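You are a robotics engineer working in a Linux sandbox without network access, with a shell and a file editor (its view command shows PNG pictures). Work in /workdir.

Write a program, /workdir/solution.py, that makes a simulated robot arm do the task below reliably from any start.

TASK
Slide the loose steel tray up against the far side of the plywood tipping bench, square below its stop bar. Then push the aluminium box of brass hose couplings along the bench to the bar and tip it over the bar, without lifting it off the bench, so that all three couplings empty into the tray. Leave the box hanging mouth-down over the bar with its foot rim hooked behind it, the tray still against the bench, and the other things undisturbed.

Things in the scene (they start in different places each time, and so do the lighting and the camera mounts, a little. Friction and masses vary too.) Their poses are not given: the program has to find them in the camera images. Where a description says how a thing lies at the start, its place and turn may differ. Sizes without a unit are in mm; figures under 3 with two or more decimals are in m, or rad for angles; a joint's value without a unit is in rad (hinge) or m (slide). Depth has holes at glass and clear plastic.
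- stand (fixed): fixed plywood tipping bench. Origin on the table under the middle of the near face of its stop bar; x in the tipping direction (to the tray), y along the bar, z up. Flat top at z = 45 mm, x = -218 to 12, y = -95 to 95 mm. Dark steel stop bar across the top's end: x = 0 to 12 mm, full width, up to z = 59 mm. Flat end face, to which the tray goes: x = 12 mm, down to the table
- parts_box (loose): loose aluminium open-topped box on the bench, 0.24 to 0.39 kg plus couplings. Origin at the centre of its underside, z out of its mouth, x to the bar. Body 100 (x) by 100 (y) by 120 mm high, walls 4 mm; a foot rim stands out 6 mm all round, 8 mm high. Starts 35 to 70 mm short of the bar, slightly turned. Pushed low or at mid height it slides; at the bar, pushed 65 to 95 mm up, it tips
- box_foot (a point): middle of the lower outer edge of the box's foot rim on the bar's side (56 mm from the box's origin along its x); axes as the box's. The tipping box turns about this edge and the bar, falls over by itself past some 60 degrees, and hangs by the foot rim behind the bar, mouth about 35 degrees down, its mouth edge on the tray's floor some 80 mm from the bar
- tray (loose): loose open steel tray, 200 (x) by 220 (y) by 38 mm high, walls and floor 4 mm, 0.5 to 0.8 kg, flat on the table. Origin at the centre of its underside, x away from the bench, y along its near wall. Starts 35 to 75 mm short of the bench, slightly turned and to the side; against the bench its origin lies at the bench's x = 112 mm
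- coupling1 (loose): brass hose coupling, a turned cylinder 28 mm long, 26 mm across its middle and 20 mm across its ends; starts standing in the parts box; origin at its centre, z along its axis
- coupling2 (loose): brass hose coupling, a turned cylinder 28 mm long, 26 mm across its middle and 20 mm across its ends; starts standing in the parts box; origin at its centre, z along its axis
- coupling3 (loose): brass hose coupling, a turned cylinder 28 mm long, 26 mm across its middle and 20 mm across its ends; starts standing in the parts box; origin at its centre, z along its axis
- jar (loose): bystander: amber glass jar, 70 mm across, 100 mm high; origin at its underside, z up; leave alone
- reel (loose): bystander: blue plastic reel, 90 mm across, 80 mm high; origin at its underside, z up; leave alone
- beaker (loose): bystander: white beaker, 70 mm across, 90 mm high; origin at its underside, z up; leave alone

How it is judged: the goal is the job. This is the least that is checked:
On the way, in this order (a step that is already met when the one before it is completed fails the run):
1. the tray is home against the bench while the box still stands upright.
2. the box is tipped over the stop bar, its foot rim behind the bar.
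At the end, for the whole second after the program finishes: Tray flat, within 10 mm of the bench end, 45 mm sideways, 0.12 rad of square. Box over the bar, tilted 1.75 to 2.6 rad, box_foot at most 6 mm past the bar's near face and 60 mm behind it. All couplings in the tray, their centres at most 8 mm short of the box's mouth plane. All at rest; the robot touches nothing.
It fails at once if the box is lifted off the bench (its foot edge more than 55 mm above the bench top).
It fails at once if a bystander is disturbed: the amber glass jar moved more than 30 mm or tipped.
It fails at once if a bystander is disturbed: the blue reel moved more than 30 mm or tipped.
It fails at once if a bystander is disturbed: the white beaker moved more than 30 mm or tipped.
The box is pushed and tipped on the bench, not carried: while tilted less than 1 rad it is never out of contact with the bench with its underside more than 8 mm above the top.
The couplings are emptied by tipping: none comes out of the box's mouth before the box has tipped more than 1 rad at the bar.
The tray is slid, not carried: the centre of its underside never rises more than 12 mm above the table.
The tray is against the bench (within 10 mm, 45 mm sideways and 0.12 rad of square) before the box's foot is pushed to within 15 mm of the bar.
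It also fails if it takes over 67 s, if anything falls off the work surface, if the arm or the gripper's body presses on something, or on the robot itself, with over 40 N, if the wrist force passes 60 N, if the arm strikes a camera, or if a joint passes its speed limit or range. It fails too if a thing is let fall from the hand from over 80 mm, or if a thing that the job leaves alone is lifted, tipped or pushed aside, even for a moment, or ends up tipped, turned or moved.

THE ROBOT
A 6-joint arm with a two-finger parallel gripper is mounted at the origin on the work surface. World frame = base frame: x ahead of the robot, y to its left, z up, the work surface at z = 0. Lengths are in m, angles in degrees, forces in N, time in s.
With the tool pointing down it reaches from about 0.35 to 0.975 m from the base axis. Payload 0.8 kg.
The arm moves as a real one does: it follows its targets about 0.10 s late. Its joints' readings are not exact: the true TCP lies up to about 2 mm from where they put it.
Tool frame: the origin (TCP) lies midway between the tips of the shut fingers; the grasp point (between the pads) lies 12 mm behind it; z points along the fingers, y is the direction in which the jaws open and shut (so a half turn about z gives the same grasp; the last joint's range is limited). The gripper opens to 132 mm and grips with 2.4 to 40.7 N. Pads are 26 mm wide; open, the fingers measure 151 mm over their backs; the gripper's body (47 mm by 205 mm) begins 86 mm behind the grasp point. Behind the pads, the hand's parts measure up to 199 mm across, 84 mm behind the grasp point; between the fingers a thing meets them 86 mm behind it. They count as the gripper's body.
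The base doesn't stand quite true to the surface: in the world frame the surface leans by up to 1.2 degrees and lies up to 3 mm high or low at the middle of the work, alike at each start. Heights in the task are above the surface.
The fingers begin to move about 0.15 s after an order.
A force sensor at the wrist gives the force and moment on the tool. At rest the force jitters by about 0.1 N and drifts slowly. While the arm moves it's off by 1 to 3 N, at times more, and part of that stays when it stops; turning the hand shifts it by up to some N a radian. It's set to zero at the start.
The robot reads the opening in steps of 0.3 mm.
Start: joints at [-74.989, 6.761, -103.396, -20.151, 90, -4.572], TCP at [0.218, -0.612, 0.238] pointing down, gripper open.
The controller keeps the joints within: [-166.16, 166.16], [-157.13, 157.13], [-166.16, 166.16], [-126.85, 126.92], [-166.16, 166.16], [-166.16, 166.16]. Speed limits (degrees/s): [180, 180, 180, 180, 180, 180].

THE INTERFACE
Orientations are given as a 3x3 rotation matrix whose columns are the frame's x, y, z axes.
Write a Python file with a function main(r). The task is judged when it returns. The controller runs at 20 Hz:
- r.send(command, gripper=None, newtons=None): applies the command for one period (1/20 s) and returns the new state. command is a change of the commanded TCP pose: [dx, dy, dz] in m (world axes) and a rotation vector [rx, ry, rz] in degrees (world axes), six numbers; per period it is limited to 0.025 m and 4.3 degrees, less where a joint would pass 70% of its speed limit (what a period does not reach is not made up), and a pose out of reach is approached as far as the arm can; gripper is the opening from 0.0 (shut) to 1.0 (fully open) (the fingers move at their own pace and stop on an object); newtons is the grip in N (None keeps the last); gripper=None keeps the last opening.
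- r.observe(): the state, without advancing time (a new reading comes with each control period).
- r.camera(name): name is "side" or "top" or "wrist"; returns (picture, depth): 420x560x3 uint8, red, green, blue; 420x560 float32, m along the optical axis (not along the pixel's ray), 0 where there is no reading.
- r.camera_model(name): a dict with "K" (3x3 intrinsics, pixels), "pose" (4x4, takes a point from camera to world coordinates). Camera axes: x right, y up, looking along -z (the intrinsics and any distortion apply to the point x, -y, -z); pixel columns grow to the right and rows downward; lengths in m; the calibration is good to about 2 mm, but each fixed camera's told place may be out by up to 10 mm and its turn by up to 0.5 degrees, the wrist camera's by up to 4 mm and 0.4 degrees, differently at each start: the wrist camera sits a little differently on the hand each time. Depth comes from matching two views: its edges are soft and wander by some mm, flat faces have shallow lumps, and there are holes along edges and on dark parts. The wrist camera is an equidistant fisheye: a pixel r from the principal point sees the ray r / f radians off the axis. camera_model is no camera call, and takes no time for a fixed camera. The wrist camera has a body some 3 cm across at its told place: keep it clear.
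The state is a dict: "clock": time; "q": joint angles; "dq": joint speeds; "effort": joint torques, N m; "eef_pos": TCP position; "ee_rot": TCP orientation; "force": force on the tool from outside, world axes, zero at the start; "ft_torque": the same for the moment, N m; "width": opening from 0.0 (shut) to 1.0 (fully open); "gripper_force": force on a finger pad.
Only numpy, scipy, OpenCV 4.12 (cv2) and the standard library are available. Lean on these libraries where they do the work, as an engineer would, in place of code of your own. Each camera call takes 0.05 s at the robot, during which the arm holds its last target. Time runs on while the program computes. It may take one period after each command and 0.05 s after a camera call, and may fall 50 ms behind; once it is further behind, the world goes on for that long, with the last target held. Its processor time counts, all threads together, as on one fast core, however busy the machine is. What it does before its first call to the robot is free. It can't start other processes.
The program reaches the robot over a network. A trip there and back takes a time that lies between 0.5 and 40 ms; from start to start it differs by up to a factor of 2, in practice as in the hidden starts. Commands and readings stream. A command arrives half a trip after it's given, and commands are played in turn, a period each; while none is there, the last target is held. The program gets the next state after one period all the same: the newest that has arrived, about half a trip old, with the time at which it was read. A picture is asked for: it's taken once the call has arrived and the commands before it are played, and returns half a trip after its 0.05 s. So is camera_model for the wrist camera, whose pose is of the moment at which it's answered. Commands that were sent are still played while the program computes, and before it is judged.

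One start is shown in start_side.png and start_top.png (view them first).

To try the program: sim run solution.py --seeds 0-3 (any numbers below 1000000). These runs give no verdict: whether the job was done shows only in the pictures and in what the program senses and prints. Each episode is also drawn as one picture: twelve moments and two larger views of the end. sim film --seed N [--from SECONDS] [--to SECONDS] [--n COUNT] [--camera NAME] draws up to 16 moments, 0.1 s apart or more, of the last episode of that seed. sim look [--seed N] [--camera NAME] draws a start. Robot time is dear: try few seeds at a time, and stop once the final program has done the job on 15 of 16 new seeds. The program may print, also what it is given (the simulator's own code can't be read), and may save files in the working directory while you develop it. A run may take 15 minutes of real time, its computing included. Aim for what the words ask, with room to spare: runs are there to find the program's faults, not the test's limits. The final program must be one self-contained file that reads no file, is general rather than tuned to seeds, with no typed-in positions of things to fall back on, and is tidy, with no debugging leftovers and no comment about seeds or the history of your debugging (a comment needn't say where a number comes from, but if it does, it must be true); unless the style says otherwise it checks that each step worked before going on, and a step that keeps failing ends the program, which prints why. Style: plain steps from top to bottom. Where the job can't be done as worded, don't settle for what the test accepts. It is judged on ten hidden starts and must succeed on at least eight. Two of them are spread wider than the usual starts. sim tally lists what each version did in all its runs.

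View /workdir/start_side.png

View /workdir/start_top.png

```bash
cd /workdir; ls -la; sim --help; sim run --help; sim look --help; sim film --help; nproc; python3 -c "import matplotlib; print('mpl')"
```

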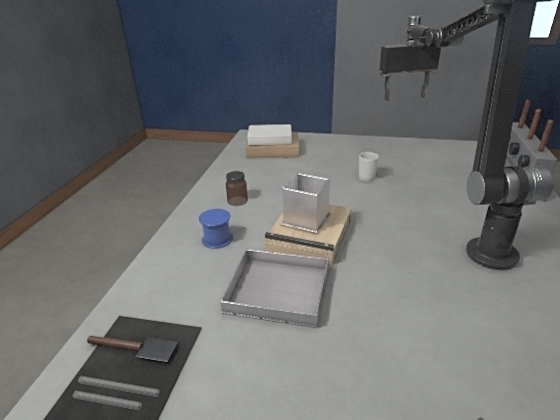

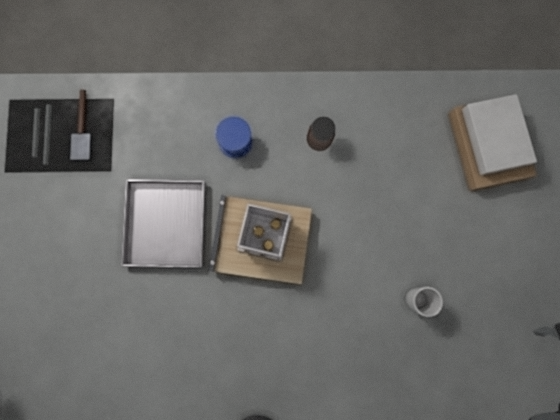

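```text
total 564
drwxr-xr-x  3 agent agent   4096 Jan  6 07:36 .
drwxr-xr-x 23 root  root    4096 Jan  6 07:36 ..
drwxr-xr-x  2 agent agent   4096 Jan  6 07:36 pics
-rw-r--r--  1 agent agent 284781 Jan  1  1970 start_side.png
-rw-r--r--  1 agent agent 274874 Jan  1  1970 start_top.png
usage: sim [-h] {run,look,film,tally} ...

positional arguments:
  {run,look,film,tally}

options:
  -h, --help            show this help message and exit
usage: sim run [-h] [--seeds SEEDS] [--film] program

positional arguments:
  program

options:
  -h, --help     show this help message and exit
  --seeds SEEDS
  --film
usage: sim look [-h] [--seed SEED] [--camera CAMERA]

options:
  -h, --help       show this help message and exit
  --seed SEED
  --camera CAMERA
usage: sim film [-h] [--seed SEED] [--from START] [--to STOP] [--n N]
                [--camera CAMERA]

options:
  -h, --help       show this help message and exit
  --seed SEED
  --from START
  --to STOP
  --n N
  --camera CAMERA
4
Traceback (most recent call last):
  File "<string>", line 1, in <module>
    import matplotlib; print('mpl')
    ^^^^^^^^^^^^^^^^^
ModuleNotFoundError: No module named 'matplotlib'
```

```bash
cd /workdir; mkdir -p data; cat > cap.py <<'E'
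import numpy as np, pickle, time
def main(r):
    s=r.observe(); print(s)
    d={}
    for n in ("top","side","wrist"):
        d[n]=(r.camera(n), r.camera_model(n))
        print(n,d[n][1])
    d['s']=s
    k=int(abs(d['top'][1]['pose'][0,3])*1e6)
    pickle.dump(d,open(f'data/cap_{k}.pkl','wb')); print(k)
E
sim run cap.py --seeds 0-5; ls pics data
```

```text
seed 0: ran (1.51 s)
  peaks (forces smoothed over 0.04 s; joint_speed as a share of its limit): {'wrist_N': 0.1, 'joint_speed': 0.02}
  printed:
    {'clock': 0.0, 'q': array([ -74.67233837,    6.77123938, -103.44890958,  -19.30781263,
             90.16848668,   -4.58303222]), 'dq': array([ 0.08148669, -0.18820017,  0.18327395, -0.11908931,  2.60426893,
           -0.10925968]), 'effort': array([-1.93251055e-01, -1.88827129e+01,  1.51537597e+01, -1.78650603e+00,
           -5.16217762e-03,  4.42645073e-03]), 'eef_pos': array([ 0.22089273, -0.60734681,  0.23542121]), 'ee_rot': array([[ 0.34052229, -0.94023544, -0.0013729 ],
           [-0.94010641, -0.34049912,  0.01613349],
           [-0.01563675, -0.00420314, -0.9998689 ]]), 'force': array([0., 0., 0.]), 'ft_torque': array([-3.61136903e-05, -5.08131160e-04,  3.07373823e-04]), 'gripper_force': 0.0, 'width': 1.00049115913556}
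    top {'K': array([[465.45016674,   0.        , 272.87030317],
           [  0.        , 465.45016674, 205.21265732],
           [  0.        ,   0.        ,   1.        ]]), 'pose': array([[-0.01013699,  0.98739991, -0.15791976,  0.38701809],
           [-0.99993245, -0.01090768, -0.00401424, -0.04792146],
           [-0.0056862 ,  0.1578684 ,  0.98744379,  1.19665911],
           [ 0.        ,  0.        ,  0.        ,  1.        ]])}
    side {'K': array([[400.68148638,   0.        , 283.24167218],
           [  0.        , 400.68148638, 212.1614168 ],
           [  0.        ,   0.        ,   1.        ]]), 'pose': array([[-0.97948141,  0.10885482, -0.16960778,  0.37233285],
           [-0.20145987, -0.50594338,  0.83871045,  0.92066923],
           [ 0.00548574,  0.85567045,  0.51749201,  0.65395975],
           [ 0.        ,  0.        ,  0.        ,  1.        ]])}
    wrist {'K': array([[325.1922621 ,   0.        , 281.17933963],
           [  0.        , 325.1922621 , 210.42267818],
           [  0.        ,   0.        ,   1.        ]]), 'pose': array([[-0.94058372,  0.32753322,  0.08957826,  0.25664854],
           [-0.33952054, -0.90303733, -0.26315278, -0.6777856 ],
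           [-0.00529876, -0.27793088,  0.96058646,  0.4004348 ],
           [ 0.        ,  0.        ,  0.        ,  1.        ]])}
    387018
seed 1: ran (1.53 s)
  peaks (forces smoothed over 0.04 s; joint_speed as a share of its limit): {'wrist_N': 0.1, 'joint_speed': 0.02}
  printed:
    {'clock': 0.0, 'q': array([ -74.67125277,    6.77223429, -103.45042355,  -19.30889323,
             90.16879335,   -4.58016074]), 'dq': array([ 0.0285485 , -0.15088244,  0.19456476, -0.09041471,  2.7515794 ,
           -0.04246384]), 'effort': array([-1.90859581e-01, -1.88971741e+01,  1.51592178e+01, -1.78486828e+00,
            7.02424318e-03,  1.02849087e-02]), 'eef_pos': array([ 0.22090397, -0.60733698,  0.23539732]), 'ee_rot': array([[ 0.34049288, -0.94024609, -0.00137463],
           [-0.94011665, -0.34046963,  0.01615892],
           [-0.01566138, -0.00420968, -0.99986849]]), 'force': array([0., 0., 0.]), 'ft_torque': array([0.00588953, 0.00392613, 0.00221924]), 'gripper_force': 0.0, 'width': 1.00049115913556}
    top {'K': array([[465.45016674,   0.        , 272.87030317],
           [  0.        , 465.45016674, 205.21265732],
           [  0.        ,   0.        ,   1.        ]]), 'pose': array([[-0.01968658,  0.98575645, -0.1670229 ,  0.36433762],
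           [-0.99971041, -0.02172048, -0.01035919, -0.03596502],
           [-0.01383945,  0.1667706 ,  0.98589859,  1.2143392 ],
           [ 0.        ,  0.        ,  0.        ,  1.        ]])}
    side {'K': array([[400.68148638,   0.        , 283.24167218],
           [  0.        , 400.68148638, 212.1614168 ],
           [  0.        ,   0.        ,   1.        ]]), 'pose': array([[-0.98419953,  0.06491753, -0.16473314,  0.37182005],
           [-0.17427417, -0.51963239,  0.83642734,  0.93447639],
           [-0.03130188,  0.85192012,  0.5227354 ,  0.66895172],
           [ 0.        ,  0.        ,  0.        ,  1.        ]])}
    wrist {'K': array([[325.1922621 ,   0.        , 281.17933963],
           [  0.        , 325.1922621 , 210.42267818],
           [  0.        ,   0.        ,   1.        ]]), 'pose': array([[-0.94056522,  0.32773264,  0.08904142,  0.25671327],
           [-0.33956221, -0.90298741, -0.26327027, -0.67777247],
           [-0.00587898, -0.27785796,  0.96060418,  0.40046091],
           [ 0.        ,  0.        ,  0.        ,  1.        ]])}
    364337
seed 2: ran (1.54 s)
  peaks (forces smoothed over 0.04 s; joint_speed as a share of its limit): {'wrist_N': 0.1, 'joint_speed': 0.02}
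  printed:
    {'clock': 0.0, 'q': array([ -74.66979155,    6.77227145, -103.44972534,  -19.30791387,
             90.16761224,   -4.57928979]), 'dq': array([ 0.01900208, -0.19867826,  0.30861732, -0.05960816,  2.71448596,
           -0.16554947]), 'effort': array([-1.93211438e-01, -1.89068951e+01,  1.51533287e+01, -1.78672588e+00,
           -4.16150899e-03, -7.92866457e-03]), 'eef_pos': array([ 0.22091508, -0.6073334 ,  0.23540142]), 'ee_rot': array([[ 0.34050254, -0.94024256, -0.00139639],
           [-0.94011303, -0.34047963,  0.01615879],
           [-0.01566863, -0.00418934, -0.99986846]]), 'force': array([0., 0., 0.]), 'ft_torque': array([-9.04109535e-05,  8.55619904e-04,  6.45217367e-04]), 'gripper_force': 0.0, 'width': 1.00049115913556}
    top {'K': array([[465.45016674,   0.        , 272.87030317],
           [  0.        , 465.45016674, 205.21265732],
           [  0.        ,   0.        ,   1.        ]]), 'pose': array([[ 0.01352377,  0.98634744, -0.1641214 ,  0.37914666],
           [-0.99972548,  0.01647862,  0.01665586, -0.020993  ],
           [ 0.01913296,  0.1638511 ,  0.98629952,  1.22441414],
           [ 0.        ,  0.        ,  0.        ,  1.        ]])}
    side {'K': array([[400.68148638,   0.        , 283.24167218],
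           [  0.        , 400.68148638, 212.1614168 ],
           [  0.        ,   0.        ,   1.        ]]), 'pose': array([[-0.97839574,  0.09799842, -0.18203871,  0.36891282],
           [-0.20629879, -0.52033434,  0.82866941,  0.94071255],
           [-0.0135127 ,  0.84832098,  0.52930986,  0.69142528],
           [ 0.        ,  0.        ,  0.        ,  1.        ]])}
    wrist {'K': array([[325.1922621 ,   0.        , 281.17933963],
           [  0.        , 325.1922621 , 210.42267818],
           [  0.        ,   0.        ,   1.        ]]), 'pose': array([[-0.94057066,  0.32778303,  0.0887982 ,  0.2567367 ],
           [-0.33954273, -0.90298003, -0.2633207 , -0.67777637],
           [-0.00612906, -0.27782251,  0.96061287,  0.40046357],
           [ 0.        ,  0.        ,  0.        ,  1.        ]])}
    379146
seed 3: ran (1.53 s)
  peaks (forces smoothed over 0.04 s; joint_speed as a share of its limit): {'wrist_N': 0.1, 'joint_speed': 0.02}
  printed:
    {'clock': 0.0, 'q': array([ -74.67084445,    6.77207611, -103.45080963,  -19.30803724,
             90.17025445,   -4.58073276]), 'dq': array([ 0.00639496, -0.12612821,  0.26831385, -0.0443695 ,  2.65297712,
           -0.14757215]), 'effort': array([-2.02441555e-01, -1.89232274e+01,  1.51508442e+01, -1.77435349e+00,
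            1.04251348e-03, -1.56626721e-03]), 'eef_pos': array([ 0.22091234, -0.60732784,  0.23539274]), 'ee_rot': array([[ 0.34050889, -0.94024032, -0.00135515],
           [-0.94011057, -0.34048523,  0.01618389],
           [-0.01567816, -0.00423677, -0.99986811]]), 'force': array([0., 0., 0.]), 'ft_torque': array([-0.0046365 ,  0.0007262 ,  0.00353452]), 'gripper_force': 0.0, 'width': 1.00049115913556}
    top {'K': array([[465.45016674,   0.        , 272.87030317],
           [  0.        , 465.45016674, 205.21265732],
           [  0.        ,   0.        ,   1.        ]]), 'pose': array([[ 0.02352723,  0.99092963, -0.13230621,  0.39170981],
           [-0.99965179,  0.02173682, -0.01496057, -0.03754286],
           [-0.01194896,  0.13261212,  0.99109598,  1.22452395],
           [ 0.        ,  0.        ,  0.        ,  1.        ]])}
    side {'K': array([[400.68148638,   0.        , 283.24167218],
           [  0.        , 400.68148638, 212.1614168 ],
           [  0.        ,   0.        ,   1.        ]]), 'pose': array([[-0.98107028,  0.08977857, -0.17158357,  0.35175739],
           [-0.19356882, -0.48061074,  0.85530371,  0.94833998],
           [-0.00567696,  0.87232627,  0.48889124,  0.65647541],
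           [ 0.        ,  0.        ,  0.        ,  1.        ]])}
    wrist {'K': array([[325.1922621 ,   0.        , 281.17933963],
           [  0.        , 325.1922621 , 210.42267818],
           [  0.        ,   0.        ,   1.        ]]), 'pose': array([[-0.94056522,  0.32773264,  0.08904142,  0.25671288],
           [-0.33956221, -0.90298741, -0.26327027, -0.67777608],
           [-0.00587898, -0.27785796,  0.96060418,  0.40046353],
           [ 0.        ,  0.        ,  0.        ,  1.        ]])}
    391709
seed 4: ran (1.51 s)
  peaks (forces smoothed over 0.04 s; joint_speed as a share of its limit): {'wrist_N': 0.1, 'joint_speed': 0.02}
  printed:
    {'clock': 0.0, 'q': array([ -74.67099693,    6.77227999, -103.45003189,  -19.30716676,
             90.1690198 ,   -4.58080676]), 'dq': array([ 0.03483904, -0.14624951,  0.23816164, -0.12139947,  2.63276719,
           -0.09104982]), 'effort': array([-1.95134691e-01, -1.89154517e+01,  1.51507948e+01, -1.78235257e+00,
           -1.40240398e-02, -6.01958178e-03]), 'eef_pos': array([ 0.22090642, -0.60733157,  0.23539609]), 'ee_rot': array([[ 0.34050758, -0.94024076, -0.00137726],
           [-0.94011093, -0.34048427,  0.01618319],
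           [-0.01568503, -0.00421572, -0.9998681 ]]), 'force': array([0., 0., 0.]), 'ft_torque': array([ 0.00082248, -0.00153831,  0.00719853]), 'gripper_force': 0.0, 'width': 1.00049115913556}
    top {'K': array([[465.45016674,   0.        , 272.87030317],
           [  0.        , 465.45016674, 205.21265732],
           [  0.        ,   0.        ,   1.        ]]), 'pose': array([[ 0.0094784 ,  0.98560782, -0.16878208,  0.36619346],
           [-0.999724  ,  0.00571179, -0.02278796, -0.04966004],
           [-0.02149595,  0.16895149,  0.98538993,  1.21590662],
           [ 0.        ,  0.        ,  0.        ,  1.        ]])}
    side {'K': array([[400.68148638,   0.        , 283.24167218],
           [  0.        , 400.68148638, 212.1614168 ],
           [  0.        ,   0.        ,   1.        ]]), 'pose': array([[-0.98738724,  0.07906372, -0.13716913,  0.3870811 ],
           [-0.15818413, -0.5290361 ,  0.83372573,  0.90585219],
           [-0.00664997,  0.84490812,  0.53487012,  0.68359993],
           [ 0.        ,  0.        ,  0.        ,  1.        ]])}
    wrist {'K': array([[325.1922621 ,   0.        , 281.17933963],
           [  0.        , 325.1922621 , 210.42267818],
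           [  0.        ,   0.        ,   1.        ]]), 'pose': array([[-0.94058372,  0.32753322,  0.08957826,  0.2566529 ],
           [-0.33952054, -0.90303733, -0.26315278, -0.6777816 ],
           [-0.00529876, -0.27793088,  0.96058646,  0.40042785],
           [ 0.        ,  0.        ,  0.        ,  1.        ]])}
    366193
seed 5: ran (1.54 s)
  peaks (forces smoothed over 0.04 s; joint_speed as a share of its limit): {'wrist_N': 0.1, 'joint_speed': 0.02}
  printed:
    {'clock': 0.0, 'q': array([ -74.67076267,    6.77112888, -103.45031417,  -19.30969276,
             90.16922603,   -4.58217084]), 'dq': array([ 0.06400743, -0.08358491,  0.22261445, -0.15555483,  2.69169384,
           -0.11046332]), 'effort': array([-1.94043857e-01, -1.89356638e+01,  1.51397490e+01, -1.77726965e+00,
           -1.69839141e-02,  5.14946824e-03]), 'eef_pos': array([ 0.22091177, -0.60733797,  0.23541309]), 'ee_rot': array([[ 0.34053406, -0.9402312 , -0.00135819],
           [-0.94010233, -0.34051068,  0.016127  ],
           [-0.01562559, -0.00421495, -0.99986903]]), 'force': array([0., 0., 0.]), 'ft_torque': array([-0.0069278 , -0.00243658, -0.00059104]), 'gripper_force': 0.0, 'width': 1.00049115913556}
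    top {'K': array([[465.45016674,   0.        , 272.87030317],
           [  0.        , 465.45016674, 205.21265732],
           [  0.        ,   0.        ,   1.        ]]), 'pose': array([[-0.01896521,  0.98782521, -0.15440749,  0.37648798],
           [-0.99977501, -0.01726936,  0.01231697, -0.0253608 ],
           [ 0.0095005 ,  0.15460634,  0.98793047,  1.20505744],
           [ 0.        ,  0.        ,  0.        ,  1.        ]])}
    side {'K': array([[400.68148638,   0.        , 283.24167218],
           [  0.        , 400.68148638, 212.1614168 ],
           [  0.        ,   0.        ,   1.        ]]), 'pose': array([[-0.9820623 ,  0.06153515, -0.17823318,  0.35254829],
           [-0.18451633, -0.50825862,  0.84120562,  0.93071992],
           [-0.03882483,  0.85900326,  0.51049587,  0.6763441 ],
           [ 0.        ,  0.        ,  0.        ,  1.        ]])}
    wrist {'K': array([[325.1922621 ,   0.        , 281.17933963],
           [  0.        , 325.1922621 , 210.42267818],
           [  0.        ,   0.        ,   1.        ]]), 'pose': array([[-0.94057066,  0.32778303,  0.0887982 ,  0.25673336],
           [-0.33954273, -0.90298003, -0.2633207 , -0.677778  ],
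           [-0.00612906, -0.27782251,  0.96061287,  0.40046796],
           [ 0.        ,  0.        ,  0.        ,  1.        ]])}
    376487
6 run
data:
cap_364337.pkl
cap_366193.pkl
cap_376487.pkl
cap_379146.pkl
cap_387018.pkl
cap_391709.pkl

pics:
```

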